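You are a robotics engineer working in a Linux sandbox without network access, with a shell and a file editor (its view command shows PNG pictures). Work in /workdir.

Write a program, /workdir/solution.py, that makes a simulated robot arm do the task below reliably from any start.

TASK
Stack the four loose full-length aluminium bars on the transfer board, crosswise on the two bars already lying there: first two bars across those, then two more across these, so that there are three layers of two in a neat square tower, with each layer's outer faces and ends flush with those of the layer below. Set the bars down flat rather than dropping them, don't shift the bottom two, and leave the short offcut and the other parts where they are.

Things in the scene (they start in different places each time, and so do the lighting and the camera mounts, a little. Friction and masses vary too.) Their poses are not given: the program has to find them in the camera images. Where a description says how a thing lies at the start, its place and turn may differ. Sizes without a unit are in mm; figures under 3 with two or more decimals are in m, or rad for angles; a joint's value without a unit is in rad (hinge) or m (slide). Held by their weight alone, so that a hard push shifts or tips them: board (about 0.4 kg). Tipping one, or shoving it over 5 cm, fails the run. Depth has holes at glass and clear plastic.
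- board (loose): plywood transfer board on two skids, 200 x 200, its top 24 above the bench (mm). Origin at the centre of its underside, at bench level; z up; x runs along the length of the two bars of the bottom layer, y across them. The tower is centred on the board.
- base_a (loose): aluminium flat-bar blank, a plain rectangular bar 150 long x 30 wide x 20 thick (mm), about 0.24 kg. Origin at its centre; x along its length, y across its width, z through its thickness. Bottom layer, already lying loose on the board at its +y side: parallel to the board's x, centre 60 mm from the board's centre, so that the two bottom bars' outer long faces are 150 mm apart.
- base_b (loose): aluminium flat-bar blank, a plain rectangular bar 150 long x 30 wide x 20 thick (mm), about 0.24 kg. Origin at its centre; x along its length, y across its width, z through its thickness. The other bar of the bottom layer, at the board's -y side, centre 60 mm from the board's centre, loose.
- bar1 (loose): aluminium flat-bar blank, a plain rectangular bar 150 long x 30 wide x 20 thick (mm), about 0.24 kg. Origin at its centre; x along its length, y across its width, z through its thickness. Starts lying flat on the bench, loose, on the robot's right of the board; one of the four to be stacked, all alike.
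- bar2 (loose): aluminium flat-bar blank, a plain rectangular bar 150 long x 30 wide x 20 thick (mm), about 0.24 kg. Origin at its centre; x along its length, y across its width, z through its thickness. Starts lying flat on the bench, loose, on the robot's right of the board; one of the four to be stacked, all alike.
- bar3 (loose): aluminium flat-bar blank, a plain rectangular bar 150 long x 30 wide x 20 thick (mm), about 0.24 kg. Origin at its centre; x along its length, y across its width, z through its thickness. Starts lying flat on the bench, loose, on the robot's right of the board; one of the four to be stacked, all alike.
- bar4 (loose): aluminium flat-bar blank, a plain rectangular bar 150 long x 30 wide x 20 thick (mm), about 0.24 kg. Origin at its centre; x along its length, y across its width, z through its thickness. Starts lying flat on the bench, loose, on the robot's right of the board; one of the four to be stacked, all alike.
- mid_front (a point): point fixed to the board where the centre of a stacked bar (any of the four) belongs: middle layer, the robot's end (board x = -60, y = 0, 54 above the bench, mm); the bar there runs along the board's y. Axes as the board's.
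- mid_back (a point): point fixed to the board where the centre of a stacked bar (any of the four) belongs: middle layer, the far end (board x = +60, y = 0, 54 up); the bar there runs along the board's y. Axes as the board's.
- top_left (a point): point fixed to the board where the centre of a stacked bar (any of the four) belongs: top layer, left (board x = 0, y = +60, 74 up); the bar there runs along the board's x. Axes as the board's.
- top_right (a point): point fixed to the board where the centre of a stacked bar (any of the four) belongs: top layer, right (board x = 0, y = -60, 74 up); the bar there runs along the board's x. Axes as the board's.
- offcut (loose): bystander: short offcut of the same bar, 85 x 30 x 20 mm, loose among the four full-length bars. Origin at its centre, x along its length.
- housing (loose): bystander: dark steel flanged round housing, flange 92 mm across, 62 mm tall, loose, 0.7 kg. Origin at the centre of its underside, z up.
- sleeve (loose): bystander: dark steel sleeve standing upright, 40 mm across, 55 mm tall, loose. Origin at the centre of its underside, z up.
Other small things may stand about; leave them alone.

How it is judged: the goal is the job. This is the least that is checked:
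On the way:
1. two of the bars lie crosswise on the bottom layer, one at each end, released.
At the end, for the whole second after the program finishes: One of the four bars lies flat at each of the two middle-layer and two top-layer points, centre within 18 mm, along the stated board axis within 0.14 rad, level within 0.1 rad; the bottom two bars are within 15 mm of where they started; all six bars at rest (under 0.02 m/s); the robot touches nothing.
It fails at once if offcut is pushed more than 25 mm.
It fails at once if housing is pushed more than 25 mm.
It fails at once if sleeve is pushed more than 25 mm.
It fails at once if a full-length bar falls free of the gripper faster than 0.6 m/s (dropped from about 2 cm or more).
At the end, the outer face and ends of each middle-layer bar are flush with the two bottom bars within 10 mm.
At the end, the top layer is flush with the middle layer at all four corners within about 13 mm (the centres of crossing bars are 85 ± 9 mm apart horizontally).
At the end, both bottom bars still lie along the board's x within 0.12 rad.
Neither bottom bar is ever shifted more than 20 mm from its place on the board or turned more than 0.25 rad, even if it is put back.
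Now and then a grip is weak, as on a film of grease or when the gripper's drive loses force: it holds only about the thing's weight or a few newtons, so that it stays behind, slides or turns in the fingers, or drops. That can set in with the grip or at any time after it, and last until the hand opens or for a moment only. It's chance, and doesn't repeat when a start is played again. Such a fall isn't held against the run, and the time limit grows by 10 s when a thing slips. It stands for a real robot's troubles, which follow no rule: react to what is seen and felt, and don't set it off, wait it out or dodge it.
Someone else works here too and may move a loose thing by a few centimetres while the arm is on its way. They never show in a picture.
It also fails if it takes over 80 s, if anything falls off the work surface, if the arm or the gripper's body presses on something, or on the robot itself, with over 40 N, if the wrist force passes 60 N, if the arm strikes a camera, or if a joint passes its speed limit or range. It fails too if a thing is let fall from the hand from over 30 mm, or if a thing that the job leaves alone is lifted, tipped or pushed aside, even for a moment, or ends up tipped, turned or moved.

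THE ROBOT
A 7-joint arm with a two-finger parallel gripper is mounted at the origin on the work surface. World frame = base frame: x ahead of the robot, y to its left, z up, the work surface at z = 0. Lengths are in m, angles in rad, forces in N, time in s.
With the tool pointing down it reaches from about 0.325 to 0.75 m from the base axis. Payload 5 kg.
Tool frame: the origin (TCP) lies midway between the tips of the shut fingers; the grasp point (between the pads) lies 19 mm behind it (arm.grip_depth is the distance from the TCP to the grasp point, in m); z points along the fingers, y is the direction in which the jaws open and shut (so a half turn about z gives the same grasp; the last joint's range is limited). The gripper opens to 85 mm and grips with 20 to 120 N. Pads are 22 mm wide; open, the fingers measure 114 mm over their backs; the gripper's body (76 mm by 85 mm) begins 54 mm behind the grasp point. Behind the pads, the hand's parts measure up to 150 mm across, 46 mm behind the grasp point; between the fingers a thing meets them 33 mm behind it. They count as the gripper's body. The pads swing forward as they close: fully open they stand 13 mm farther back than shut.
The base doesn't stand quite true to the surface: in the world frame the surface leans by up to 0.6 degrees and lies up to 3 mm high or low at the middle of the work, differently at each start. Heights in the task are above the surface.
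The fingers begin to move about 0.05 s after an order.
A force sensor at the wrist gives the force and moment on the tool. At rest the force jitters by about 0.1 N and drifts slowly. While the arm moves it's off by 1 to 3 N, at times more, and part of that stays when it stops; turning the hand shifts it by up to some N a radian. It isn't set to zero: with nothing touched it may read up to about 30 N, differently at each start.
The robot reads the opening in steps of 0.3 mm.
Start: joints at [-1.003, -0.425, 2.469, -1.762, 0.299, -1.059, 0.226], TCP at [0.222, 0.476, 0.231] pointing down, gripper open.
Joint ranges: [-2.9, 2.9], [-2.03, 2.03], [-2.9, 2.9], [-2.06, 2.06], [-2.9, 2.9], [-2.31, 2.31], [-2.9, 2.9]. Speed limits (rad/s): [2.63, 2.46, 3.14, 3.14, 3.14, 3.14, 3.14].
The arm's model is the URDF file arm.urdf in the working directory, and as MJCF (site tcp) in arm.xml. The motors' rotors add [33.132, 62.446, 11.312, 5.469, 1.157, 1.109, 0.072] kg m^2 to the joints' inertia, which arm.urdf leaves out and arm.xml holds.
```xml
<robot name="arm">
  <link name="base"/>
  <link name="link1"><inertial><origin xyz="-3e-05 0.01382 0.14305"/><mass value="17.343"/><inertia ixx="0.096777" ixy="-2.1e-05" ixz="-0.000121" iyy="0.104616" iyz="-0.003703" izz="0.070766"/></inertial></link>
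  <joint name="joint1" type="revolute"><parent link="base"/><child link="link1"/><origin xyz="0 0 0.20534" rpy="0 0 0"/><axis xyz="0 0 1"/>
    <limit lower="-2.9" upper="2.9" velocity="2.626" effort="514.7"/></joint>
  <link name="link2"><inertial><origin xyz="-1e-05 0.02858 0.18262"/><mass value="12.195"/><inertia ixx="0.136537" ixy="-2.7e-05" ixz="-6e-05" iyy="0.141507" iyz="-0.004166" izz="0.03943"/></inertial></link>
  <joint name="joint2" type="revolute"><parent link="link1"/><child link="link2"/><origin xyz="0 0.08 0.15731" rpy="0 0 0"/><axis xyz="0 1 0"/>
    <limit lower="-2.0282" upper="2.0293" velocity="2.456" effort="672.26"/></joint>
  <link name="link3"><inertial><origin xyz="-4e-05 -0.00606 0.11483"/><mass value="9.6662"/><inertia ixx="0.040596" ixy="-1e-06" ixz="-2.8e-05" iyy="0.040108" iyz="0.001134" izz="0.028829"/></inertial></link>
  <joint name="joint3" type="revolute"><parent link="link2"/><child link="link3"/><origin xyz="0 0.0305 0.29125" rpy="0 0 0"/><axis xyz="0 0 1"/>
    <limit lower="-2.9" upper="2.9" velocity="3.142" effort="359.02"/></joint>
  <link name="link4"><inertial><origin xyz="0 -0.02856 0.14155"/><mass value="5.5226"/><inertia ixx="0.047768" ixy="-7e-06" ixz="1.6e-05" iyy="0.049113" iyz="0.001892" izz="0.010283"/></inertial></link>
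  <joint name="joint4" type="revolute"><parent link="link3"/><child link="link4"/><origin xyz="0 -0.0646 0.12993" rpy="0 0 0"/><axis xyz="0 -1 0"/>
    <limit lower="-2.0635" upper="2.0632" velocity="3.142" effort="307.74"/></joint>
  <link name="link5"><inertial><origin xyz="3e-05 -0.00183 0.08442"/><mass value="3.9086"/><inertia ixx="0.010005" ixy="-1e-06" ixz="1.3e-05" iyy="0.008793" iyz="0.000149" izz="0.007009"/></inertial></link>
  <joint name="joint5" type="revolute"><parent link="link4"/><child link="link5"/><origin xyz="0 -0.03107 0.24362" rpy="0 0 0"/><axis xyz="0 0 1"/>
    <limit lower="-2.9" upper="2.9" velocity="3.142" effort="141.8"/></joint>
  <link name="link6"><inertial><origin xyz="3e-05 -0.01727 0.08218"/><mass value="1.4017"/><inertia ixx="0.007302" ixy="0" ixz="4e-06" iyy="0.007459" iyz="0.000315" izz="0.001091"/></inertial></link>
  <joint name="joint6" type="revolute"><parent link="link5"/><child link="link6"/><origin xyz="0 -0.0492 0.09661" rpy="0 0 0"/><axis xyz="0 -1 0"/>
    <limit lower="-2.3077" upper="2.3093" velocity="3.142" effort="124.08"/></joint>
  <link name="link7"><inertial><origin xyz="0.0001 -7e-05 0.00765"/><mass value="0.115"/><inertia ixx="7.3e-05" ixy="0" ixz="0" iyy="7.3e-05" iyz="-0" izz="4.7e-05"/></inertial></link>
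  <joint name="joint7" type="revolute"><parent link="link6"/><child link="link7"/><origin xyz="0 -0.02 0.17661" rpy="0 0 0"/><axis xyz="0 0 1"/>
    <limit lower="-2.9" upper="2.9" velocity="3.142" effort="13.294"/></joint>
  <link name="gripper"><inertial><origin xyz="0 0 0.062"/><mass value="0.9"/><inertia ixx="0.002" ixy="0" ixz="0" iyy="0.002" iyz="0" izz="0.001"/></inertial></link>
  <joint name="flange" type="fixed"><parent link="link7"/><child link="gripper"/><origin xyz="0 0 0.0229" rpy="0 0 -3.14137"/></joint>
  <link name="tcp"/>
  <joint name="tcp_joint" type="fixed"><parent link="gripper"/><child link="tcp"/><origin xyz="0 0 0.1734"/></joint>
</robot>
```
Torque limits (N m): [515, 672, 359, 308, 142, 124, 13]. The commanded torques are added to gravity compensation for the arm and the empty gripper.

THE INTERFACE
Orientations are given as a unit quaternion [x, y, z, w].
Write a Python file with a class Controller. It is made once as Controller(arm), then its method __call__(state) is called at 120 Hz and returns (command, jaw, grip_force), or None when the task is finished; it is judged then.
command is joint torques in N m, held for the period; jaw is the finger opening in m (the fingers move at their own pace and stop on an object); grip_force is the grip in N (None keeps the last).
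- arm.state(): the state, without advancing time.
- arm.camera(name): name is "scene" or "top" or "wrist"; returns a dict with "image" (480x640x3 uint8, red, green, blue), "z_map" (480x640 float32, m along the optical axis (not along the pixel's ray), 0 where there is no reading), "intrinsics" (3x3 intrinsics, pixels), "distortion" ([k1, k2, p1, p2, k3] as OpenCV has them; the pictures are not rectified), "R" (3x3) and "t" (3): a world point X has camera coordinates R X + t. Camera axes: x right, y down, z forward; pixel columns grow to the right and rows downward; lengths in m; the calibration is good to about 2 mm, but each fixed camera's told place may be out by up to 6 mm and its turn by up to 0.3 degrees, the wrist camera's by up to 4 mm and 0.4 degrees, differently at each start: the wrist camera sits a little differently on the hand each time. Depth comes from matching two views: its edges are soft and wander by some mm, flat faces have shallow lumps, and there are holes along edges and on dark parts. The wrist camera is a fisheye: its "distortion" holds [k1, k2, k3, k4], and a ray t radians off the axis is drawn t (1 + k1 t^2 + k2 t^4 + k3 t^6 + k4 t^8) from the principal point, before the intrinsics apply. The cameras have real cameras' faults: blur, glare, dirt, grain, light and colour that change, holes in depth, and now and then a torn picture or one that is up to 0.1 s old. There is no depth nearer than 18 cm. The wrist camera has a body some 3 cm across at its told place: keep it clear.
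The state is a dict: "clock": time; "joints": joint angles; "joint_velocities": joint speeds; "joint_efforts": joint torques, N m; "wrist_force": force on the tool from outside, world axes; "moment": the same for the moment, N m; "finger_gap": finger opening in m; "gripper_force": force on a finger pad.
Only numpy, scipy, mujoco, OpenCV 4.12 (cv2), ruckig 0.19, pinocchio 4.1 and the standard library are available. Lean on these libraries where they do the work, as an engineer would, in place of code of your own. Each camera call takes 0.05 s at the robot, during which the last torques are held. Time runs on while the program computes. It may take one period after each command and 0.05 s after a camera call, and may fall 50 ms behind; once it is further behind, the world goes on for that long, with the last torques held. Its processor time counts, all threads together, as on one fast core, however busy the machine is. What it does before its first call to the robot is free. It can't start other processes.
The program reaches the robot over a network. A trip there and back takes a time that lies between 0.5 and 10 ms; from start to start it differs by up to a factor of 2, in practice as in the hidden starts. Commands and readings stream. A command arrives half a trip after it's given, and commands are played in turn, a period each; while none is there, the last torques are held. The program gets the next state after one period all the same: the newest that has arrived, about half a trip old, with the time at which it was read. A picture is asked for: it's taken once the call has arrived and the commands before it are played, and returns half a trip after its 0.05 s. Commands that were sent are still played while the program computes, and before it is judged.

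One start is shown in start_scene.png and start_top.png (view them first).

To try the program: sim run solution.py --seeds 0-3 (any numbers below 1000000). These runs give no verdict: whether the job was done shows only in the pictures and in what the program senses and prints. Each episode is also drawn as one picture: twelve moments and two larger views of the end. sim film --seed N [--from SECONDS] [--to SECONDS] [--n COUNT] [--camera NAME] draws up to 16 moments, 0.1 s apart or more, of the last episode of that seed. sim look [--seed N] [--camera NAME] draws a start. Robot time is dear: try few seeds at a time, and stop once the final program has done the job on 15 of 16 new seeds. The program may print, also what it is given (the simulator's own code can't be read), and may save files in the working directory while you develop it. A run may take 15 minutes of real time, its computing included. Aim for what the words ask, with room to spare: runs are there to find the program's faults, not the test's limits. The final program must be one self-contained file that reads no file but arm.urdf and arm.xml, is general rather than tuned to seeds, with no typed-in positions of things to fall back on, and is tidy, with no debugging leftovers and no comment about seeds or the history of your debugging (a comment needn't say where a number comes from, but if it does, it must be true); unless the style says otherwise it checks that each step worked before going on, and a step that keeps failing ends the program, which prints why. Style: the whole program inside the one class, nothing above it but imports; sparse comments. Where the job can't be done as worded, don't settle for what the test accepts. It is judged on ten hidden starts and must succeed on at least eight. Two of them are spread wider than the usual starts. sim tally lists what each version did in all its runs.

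View /workdir/start_scene.png

View /workdir/start_top.png

```bash
cd /workdir; ls -la; cat arm.xml; sim --help; sim run --help; sim look --help; nproc; python -V
```

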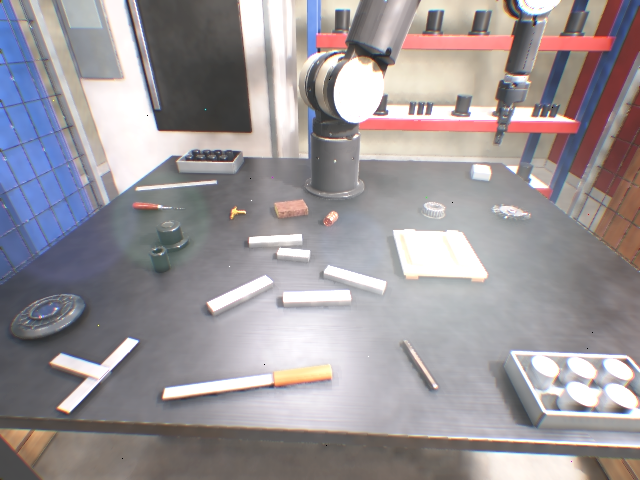

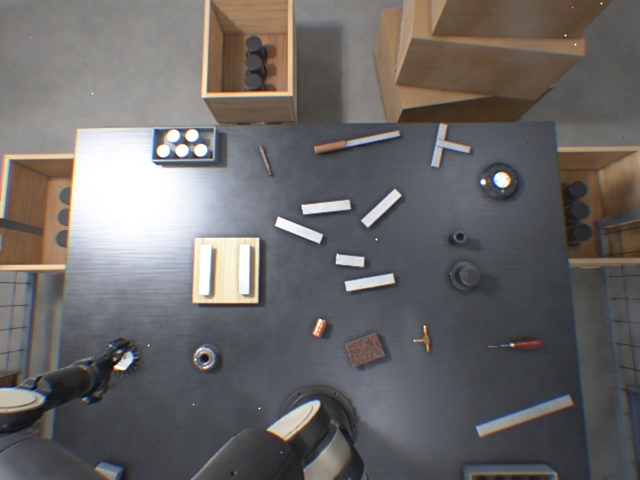

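```text
total 688
drwxr-xr-x  3 agent agent   4096 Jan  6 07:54 .
drwxr-xr-x 23 root  root    4096 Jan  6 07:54 ..
-rw-r--r--  1 agent agent   3500 Jan  1  1970 arm.urdf
-rw-r--r--  1 agent agent   2433 Jan  1  1970 arm.xml
drwxr-xr-x  2 agent agent   4096 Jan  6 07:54 pics
-rw-r--r--  1 agent agent 358901 Jan  1  1970 start_scene.png
-rw-r--r--  1 agent agent 321955 Jan  1  1970 start_top.png
<mujoco model="arm">
  <compiler angle="radian" eulerseq="XYZ"/>
  <worldbody>
    <body name="link1" pos="0 0 0.20534" euler="0 0 0">
      <joint name="joint1" axis="0 0 1" range="-2.9 2.9" armature="33.1"/>
      <inertial pos="-3e-05 0.01382 0.14305" mass="17.343" fullinertia="0.096777 0.104616 0.070766 -2.1e-05 -0.000121 -0.003703"/>
      <body name="link2" pos="0 0.08 0.15731" euler="0 0 0">
        <joint name="joint2" axis="0 1 0" range="-2.0282 2.0293" armature="62.4"/>
        <inertial pos="-1e-05 0.02858 0.18262" mass="12.195" fullinertia="0.136537 0.141507 0.03943 -2.7e-05 -6e-05 -0.004166"/>
        <body name="link3" pos="0 0.0305 0.29125" euler="0 0 0">
          <joint name="joint3" axis="0 0 1" range="-2.9 2.9" armature="11.3"/>
          <inertial pos="-4e-05 -0.00606 0.11483" mass="9.6662" fullinertia="0.040596 0.040108 0.028829 -1e-06 -2.8e-05 0.001134"/>
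          <body name="link4" pos="0 -0.0646 0.12993" euler="0 0 0">
            <joint name="joint4" axis="0 -1 0" range="-2.0635 2.0632" armature="5.47"/>
            <inertial pos="0 -0.02856 0.14155" mass="5.5226" fullinertia="0.047768 0.049113 0.010283 -7e-06 1.6e-05 0.001892"/>
            <body name="link5" pos="0 -0.03107 0.24362" euler="0 0 0">
              <joint name="joint5" axis="0 0 1" range="-2.9 2.9" armature="1.16"/>
              <inertial pos="3e-05 -0.00183 0.08442" mass="3.9086" fullinertia="0.010005 0.008793 0.007009 -1e-06 1.3e-05 0.000149"/>
              <body name="link6" pos="0 -0.0492 0.09661" euler="0 0 0">
                <joint name="joint6" axis="0 -1 0" range="-2.3077 2.3093" armature="1.11"/>
                <inertial pos="3e-05 -0.01727 0.08218" mass="1.4017" fullinertia="0.007302 0.007459 0.001091 0 4e-06 0.000315"/>
                <body name="link7" pos="0 -0.02 0.17661" euler="0 0 0">
                  <joint name="joint7" axis="0 0 1" range="-2.9 2.9" armature="0.0716"/>
                  <inertial pos="0.0001 -7e-05 0.00765" mass="0.115" fullinertia="7.3e-05 7.3e-05 4.7e-05 0 0 -0"/>
                  <body name="gripper" pos="0 0 0.0229" euler="0 0 -3.14137">
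                    <inertial pos="0 0 0.062" mass="0.9" diaginertia="0.002 0.002 0.001"/>
                    <site name="tcp" pos="0 0 0.1734"/>
                  </body>
                </body>
              </body>
            </body>
          </body>
        </body>
      </body>
    </body>
  </worldbody>
</mujoco>usage: sim [-h] {run,look,film,tally} ...

positional arguments:
  {run,look,film,tally}

options:
  -h, --help            show this help message and exit
usage: sim run [-h] [--seeds SEEDS] [--film] program

positional arguments:
  program

options:
  -h, --help     show this help message and exit
  --seeds SEEDS
  --film
usage: sim look [-h] [--seed SEED] [--camera CAMERA]

options:
  -h, --help       show this help message and exit
  --seed SEED
  --camera CAMERA
4
Python 3.13.15
```

```bash
cd /workdir; for s in 1 2 3 4 5 6; do sim look --seed $s --camera top; done; sim look --seed 1 --camera wrist; ls pics; sim film --help
```

```text
picture: /workdir/pics/look_1.png
picture: /workdir/pics/look_2.png
picture: /workdir/pics/look_3.png
picture: /workdir/pics/look_4.png
picture: /workdir/pics/look_5.png
picture: /workdir/pics/look_6.png
picture: /workdir/pics/look_7.png
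look_1.png
look_2.png
look_3.png
look_4.png
look_5.png
look_6.png
look_7.png
usage: sim film [-h] [--seed SEED] [--from START] [--to STOP] [--n N]
                [--camera CAMERA]

options:
  -h, --help       show this help message and exit
  --seed SEED
  --from START
  --to STOP
  --n N
  --camera CAMERA
```

```bash
cd /workdir; python -c "
import cv2,numpy as np
I=[cv2.imread(f'pics/look_{i}.png') for i in range(1,7)]
print(I[0].shape)
cv2.imwrite('m.png',np.vstack([np.hstack(I[i:i+2]) for i in (0,2,4)]))"
```

View /workdir/m.png

View /workdir/pics/look_7.png

```text
(480, 640, 3)
```

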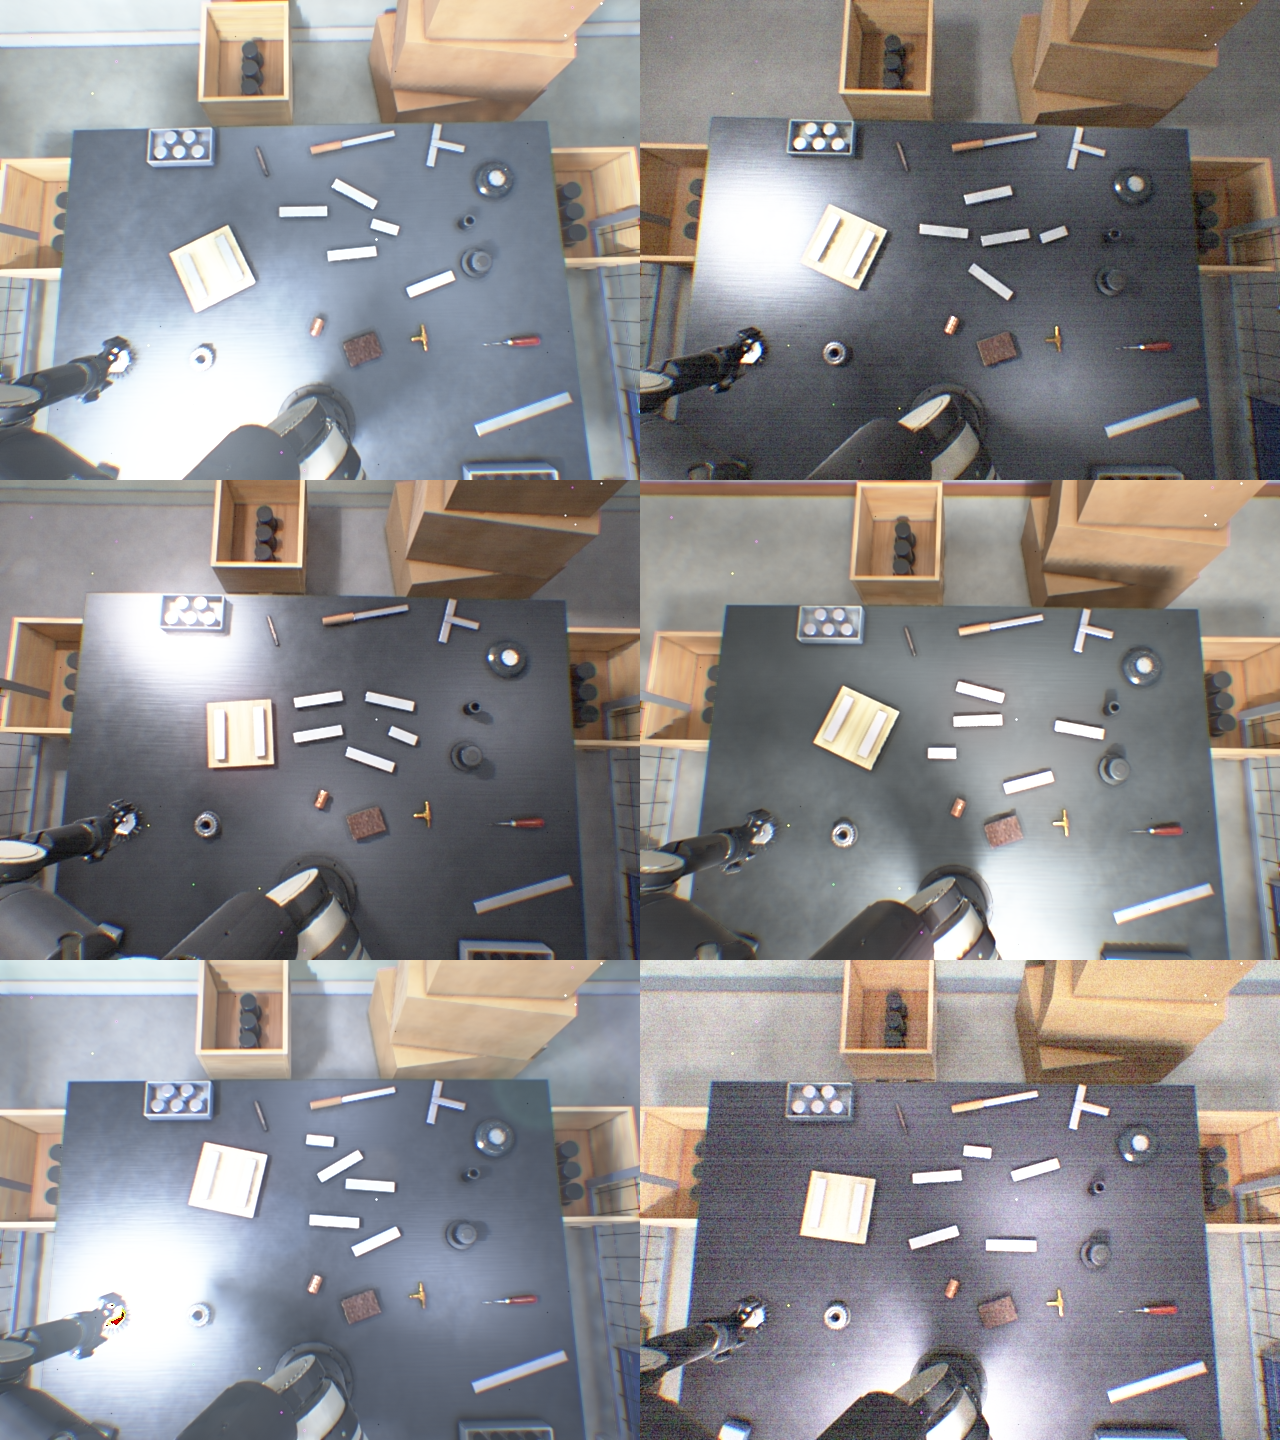

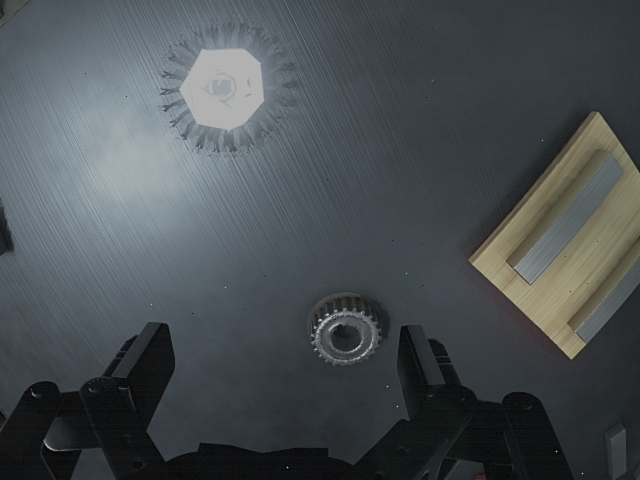

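```bash
cd /workdir; mkdir -p dev data; cat > dev/probe.py <<'E'
import numpy as np, pickle, mujoco
class Controller:
    def __init__(s, arm):
        s.arm=arm; print([a for a in dir(arm) if not a.startswith('_')], arm.grip_depth)
    def __call__(s, st):
        print(st)
        D={n:s.arm.camera(n) for n in ('top','scene','wrist')}
        np.set_printoptions(precision=4,suppress=True)
        for n,c in D.items():
            print(n,c.keys(),c['intrinsics'],c['distortion'],c['R'],-c['R'].T@c['t'])
        m=mujoco.MjModel.from_xml_path('arm.xml');d=mujoco.MjData(m);d.qpos[:]=st['joints'];mujoco.mj_forward(m,d)
        R=d.site_xmat[0].reshape(3,3);p=d.site_xpos[0];c=D['wrist']
        print(R,p,'cam in tool',R.T@c['R'].T,R.T@(-c['R'].T@c['t']-p))
        pickle.dump(D,open('data/probe.pkl','wb'))
        return None
E
sim run dev/probe.py --seeds 1
```

```text
seed 1: ran (1.46 s)
  peaks (forces smoothed over 0.04 s; joint_speed as a share of its limit): {'wrist_N': 0.03, 'joint_speed': 0.0}
  printed:
    ['MotionError', 'camera', 'grip_depth', 'state'] 0.0187
    {'clock': 0.0, 'joints': array([-1.00338379, -0.42531869,  2.4695552 , -1.76271788,  0.29895452,
           -1.05868484,  0.22579181]), 'joint_velocities': array([-1.86466938e-03, -9.95591870e-05,  2.33648687e-03,  1.80444260e-03,
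            1.29696108e-03,  1.69539234e-03,  9.51929554e-04]), 'joint_efforts': array([-7.37203427e-01,  5.52828755e+01, -1.15545713e+01,  2.33623415e+01,
           -1.48213264e+00, -2.28850519e-03,  4.38109727e-03]), 'wrist_force': array([ 1.36648722, -9.08576898, -4.07286037]), 'moment': array([-0.09418283,  0.03090433, -0.11559825]), 'gripper_force': 0.0, 'finger_gap': 0.085255}
    top dict_keys(['image', 'z_map', 'intrinsics', 'distortion', 'R', 't']) [[391.81   0.   319.48]
     [  0.   391.29 238.18]
     [  0.     0.     1.  ]] [-0.0513  0.063  -0.0003  0.0013 -0.0217] [[-0.02   -0.9998 -0.0033]
     [-0.9879  0.0202 -0.1536]
     [ 0.1537  0.0002 -0.9881]] [ 0.366  -0.0153  1.2233]
    scene dict_keys(['image', 'z_map', 'intrinsics', 'distortion', 'R', 't']) [[332.1778   0.     319.5   ]
     [  0.     332.1778 239.5   ]
     [  0.       0.       1.    ]] [ 0.001  -0.0002  0.      0.      0.    ] [[ 0.0544  0.9985  0.0073]
     [ 0.5665 -0.0249 -0.8237]
     [-0.8223  0.049  -0.567 ]] [ 1.1988 -0.0454  0.5164]
    wrist dict_keys(['image', 'z_map', 'intrinsics', 'distortion', 'R', 't']) [[419.3   0.  319.5]
     [  0.  419.  239.5]
     [  0.    0.    1. ]] [-0.012  0.     0.     0.   ] [[ 0.9071 -0.4208 -0.    ]
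     [-0.3974 -0.8567  0.3288]
     [-0.1384 -0.2983 -0.9444]] [0.2671 0.547  0.3739]
    [[ 0.4222  0.9065  0.0001]
     [ 0.9065 -0.4222 -0.0008]
     [-0.0007  0.0004 -1.    ]] [0.2216 0.4756 0.231 ] cam in tool [[ 0.0014 -0.9446 -0.3281]
     [ 1.      0.0015  0.    ]
     [ 0.0005 -0.3281  0.9446]] [ 0.0838  0.0112 -0.1429]
1 run
```

```bash
cd /workdir; cat > dev/kin.py <<'E'
import numpy as np, mujoco
from scipy.spatial.transform import Rotation as Ro
np.set_printoptions(precision=3,suppress=True,linewidth=150)
m=mujoco.MjModel.from_xml_path('arm.xml');d=mujoco.MjData(m)
def fk(q):
    d.qpos[:]=q;mujoco.mj_kinematics(m,d);mujoco.mj_comPos(m,d);J=np.zeros((6,7));mujoco.mj_jacSite(m,d,J[:3],J[3:],0)
    return d.site_xpos[0].copy(),d.site_xmat[0].reshape(3,3).copy(),J
def ik(p,yaw,q):
    c,s=np.cos(yaw),np.sin(yaw);R=np.array([[c,s,0],[s,-c,0],[0,0,-1]]);q=np.array(q,float)
    for i in range(200):
        P,Q,J=fk(q);e=np.r_[p-P,Ro.from_matrix(R@Q.T).as_rotvec()]
        A=np.vstack([J,np.eye(7)[2]]);dq=np.linalg.solve(A.T@A+1e-5*np.eye(7),A.T@np.r_[e,-q[2]]);q+=dq*min(1,.2/abs(dq).max())
    return q,np.linalg.norm(e)
print(fk([0,.3,0,-1.7,0,-1.14,0])[:2])
for p in ([.33,0,0],[.35,0,.1],[.35,0,.25],[.4,0,.2],[.55,0,0],[.55,0,.2],[.55,.3,.2],[.75,0,0],[.8,0,.12],[.75,0,.25],[.4,-.4,.1]):
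    print(p,*ik(np.array(p),np.pi,[0,.3,0,-1.7,0,-1.14,0]))
q0=np.array([-1.003, -0.425, 2.469, -1.762, 0.299, -1.059, 0.226])
for yaw in (0.3,np.pi):
  q1,_=ik(np.array([.5,.28,.2]),yaw,[0,.3,0,-1.7,0,-1.14,0]);print(q1)
  for a in np.linspace(0,1,9):
    P,Q,J=fk(q0+a*(q1-q0));print(P,Q[:,2],d.xpos[4])
E
python dev/kin.py
```

```text
(array([ 0.434, -0.054,  0.251]), array([[ 1.   , -0.   ,  0.002],
       [-0.   , -1.   ,  0.   ],
       [ 0.002, -0.   , -1.   ]]))
[0.33, 0, 0] [ 0.166  0.626  0.    -2.282 -0.    -0.233  3.307] 8.173571181564107e-17
[0.35, 0, 0.1] [ 0.156  0.376  0.    -2.169 -0.    -0.596  3.297] 1.3972114251409743e-16
[0.35, 0, 0.25] [ 0.156  0.106  0.    -1.949 -0.    -1.086  3.297] 6.43958757921859e-18
[0.4, 0, 0.2] [ 0.136  0.282 -0.    -1.897 -0.    -0.963  3.278] 2.8397097947185036e-16
[0.55, 0, 0] [ 0.099  0.882 -0.    -1.548 -0.    -0.712  3.24 ] 5.5072815508647755e-17
[0.55, 0, 0.2] [ 0.099  0.596  0.    -1.393 -0.    -1.152  3.24 ] 2.5029231578173537e-16
[0.55, 0.3, 0.2] [ 0.586  0.779  0.    -1.058  0.    -1.305  3.728] 2.1390853887818822e-16
[0.75, 0, 0] [ 0.073  1.389 -0.    -0.377 -0.    -1.376  3.214] 1.7436244765672533e-16
[0.8, 0, 0.12] [ 0.068  1.449  0.     0.09  -0.    -1.782  3.21 ] 0.04817005055905487
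[0.75, 0, 0.25] [ 0.074  1.236  0.     0.001 -0.    -1.902  3.215] 0.03250575717097386
[0.4, -0.4, 0.1] [-0.689  0.749  0.    -1.445 -0.    -0.948  2.452] 3.054740868563869e-16
[ 0.606  0.648  0.    -1.301 -0.    -1.193  0.305]
[0.222 0.476 0.231] [ 0. -0. -1.] [0.062 0.202 0.763]
[0.256 0.516 0.326] [ 0.045  0.199 -0.979] [0.057 0.152 0.782]
[0.295 0.527 0.4  ] [ 0.055  0.354 -0.934] [0.069 0.108 0.788]
[0.341 0.515 0.436] [ 0.045  0.452 -0.891] [0.093 0.079 0.785]
[0.391 0.49  0.429] [ 0.026  0.488 -0.872] [0.123 0.066 0.774]
[0.434 0.456 0.383] [ 0.003  0.461 -0.887] [0.152 0.072 0.759]
[0.466 0.41  0.314] [-0.018  0.37  -0.929] [0.175 0.095 0.74 ]
[0.485 0.351 0.245] [-0.025  0.213 -0.977] [0.187 0.133 0.72 ]
[0.5  0.28 0.2 ] [ 0. -0. -1.] [0.183 0.182 0.698]
[ 0.606  0.648  0.    -1.301  0.    -1.193  3.747]
[0.222 0.476 0.231] [ 0. -0. -1.] [0.062 0.202 0.763]
[0.256 0.516 0.326] [ 0.045  0.199 -0.979] [0.057 0.152 0.782]
[0.295 0.527 0.4  ] [ 0.055  0.354 -0.934] [0.069 0.108 0.788]
[0.341 0.515 0.436] [ 0.045  0.452 -0.891] [0.093 0.079 0.785]
[0.391 0.49  0.429] [ 0.026  0.488 -0.872] [0.123 0.066 0.774]
[0.434 0.456 0.383] [ 0.003  0.461 -0.887] [0.152 0.072 0.759]
[0.466 0.41  0.314] [-0.018  0.37  -0.929] [0.175 0.095 0.74 ]
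[0.485 0.351 0.245] [-0.025  0.213 -0.977] [0.187 0.133 0.72 ]
[0.5  0.28 0.2 ] [-0. -0. -1.] [0.183 0.182 0.698]
```

```bash
cd /workdir; cat >> dev/kin.py <<'E'
print('----')
def ik3(p,q3):
    R=np.diag([1.,-1,-1]);q=np.array([0,.3,0,-1.7,0,-1.14,0])
    for i in range(200):
        P,Q,J=fk(q);e=np.r_[p-P,Ro.from_matrix(R@Q.T).as_rotvec()]
        A=np.vstack([J,np.eye(7)[2]]);dq=np.linalg.solve(A.T@A+1e-5*np.eye(7),A.T@np.r_[e,q3-q[2]]);q=q+dq*min(1,.2/abs(dq).max())
    return q,round(np.linalg.norm(e),4)
for r in (.33,.36,.4,.74,.76):
  for q3 in (-1.2,-.8,-.4,0,.4,.8,1.2): print(r,q3,*ik3(np.array([r,0,0.004 if r<.5 else .1]),q3))
E
python dev/kin.py | sed -n '/----/,$p'
```

```text
----
0.33 -1.2 [ 0.686  1.438 -1.2   -1.869  1.548 -1.178 -1.154] 0.0
0.33 -0.8 [ 0.604  1.061 -0.8   -1.921  1.191 -0.74  -0.937] 0.0
0.33 -0.4 [ 0.423  0.792 -0.4   -2.05   0.712 -0.438 -0.53 ] 0.0
0.33 0 [ 0.166  0.614  0.    -2.282  0.    -0.246  0.165] 0.0
0.33 0.4 [-0.271  0.522  0.4   -2.562 -1.134 -0.216  1.205] 0.0
0.33 0.8 [-0.601  0.523  0.8   -2.673 -1.347 -0.376  1.458] 0.0
0.33 1.2 [-0.848  0.581  1.2   -2.753 -1.317 -0.557  1.561] 0.0
0.36 -1.2 [ 0.665  1.441 -1.2   -1.781  1.515 -1.183 -1.08 ] 0.0
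0.36 -0.8 [ 0.589  1.083 -0.8   -1.837  1.14  -0.771 -0.863] 0.0
0.36 -0.4 [ 0.411  0.818 -0.4   -1.969  0.655 -0.485 -0.467] 0.0
0.36 0 [ 0.152  0.639  0.    -2.19   0.    -0.312  0.151] 0.0
0.36 0.4 [-0.222  0.543  0.4   -2.441 -0.819 -0.279  0.925] 0.0
0.36 0.8 [-0.57   0.54   0.8   -2.576 -1.168 -0.413  1.288] 0.0
0.36 1.2 [-0.838  0.61   1.2   -2.661 -1.22  -0.605  1.442] 0.0
0.4 -1.2 [ 0.633  1.449 -1.2   -1.661  1.475 -1.193 -0.987] 0.0
0.4 -0.8 [ 0.563  1.115 -0.8   -1.721  1.083 -0.817 -0.774] 0.0
0.4 -0.4 [ 0.393  0.857 -0.4   -1.855  0.596 -0.552 -0.401] 0.0
0.4 0 [ 0.136  0.679 -0.    -2.065  0.    -0.398  0.136] 0.0
0.4 0.4 [-0.204  0.582  0.4   -2.291 -0.631 -0.372  0.733] 0.0
0.4 0.8 [-0.544  0.577  0.8   -2.442 -1.003 -0.482  1.114] 0.0
0.4 1.2 [-0.826  0.66   1.2   -2.534 -1.132 -0.683  1.314] 0.0
0.74 -1.2 [ 0.07   1.512 -1.2   -0.188  1.196 -1.561 -0.106] 0.0
0.74 -0.8 [ 0.101  1.451 -0.8   -0.206  0.793 -1.546 -0.047] 0.0
0.74 -0.4 [ 0.11   1.363 -0.4   -0.267  0.391 -1.532  0.007] 0.0
0.74 0 [ 0.074  1.243  0.    -0.403  0.    -1.496  0.073] 0.0
0.74 0.4 [-0.043  1.116  0.4   -0.618 -0.36  -1.449  0.186] 0.0
0.74 0.8 [-0.229  1.047  0.8   -0.846 -0.676 -1.45   0.342] 0.0
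0.74 1.2 [-0.425  1.08   1.2   -1.024 -0.966 -1.543  0.497] 0.0
0.76 -1.2 [-0.016  1.546 -1.2    0.017  1.2   -1.602 -0.   ] 0.0
0.76 -0.8 [ 0.016  1.532 -0.8    0.053  0.802 -1.646  0.054] 0.0
0.76 -0.4 [ 0.01   1.597 -0.4    0.298  0.413 -1.819  0.127] 0.0012
0.76 0 [ 0.072  1.366 -0.    -0.135 -0.    -1.641  0.071] 0.005
0.76 0.4 [ 0.05   1.351  0.4   -0.064 -0.395 -1.731  0.076] 0.0013
0.76 0.8 [-0.154  1.141  0.8   -0.592 -0.711 -1.563  0.257] 0.0
0.76 1.2 [-0.347  1.138  1.2   -0.825 -1.01  -1.614  0.408] 0.0
```

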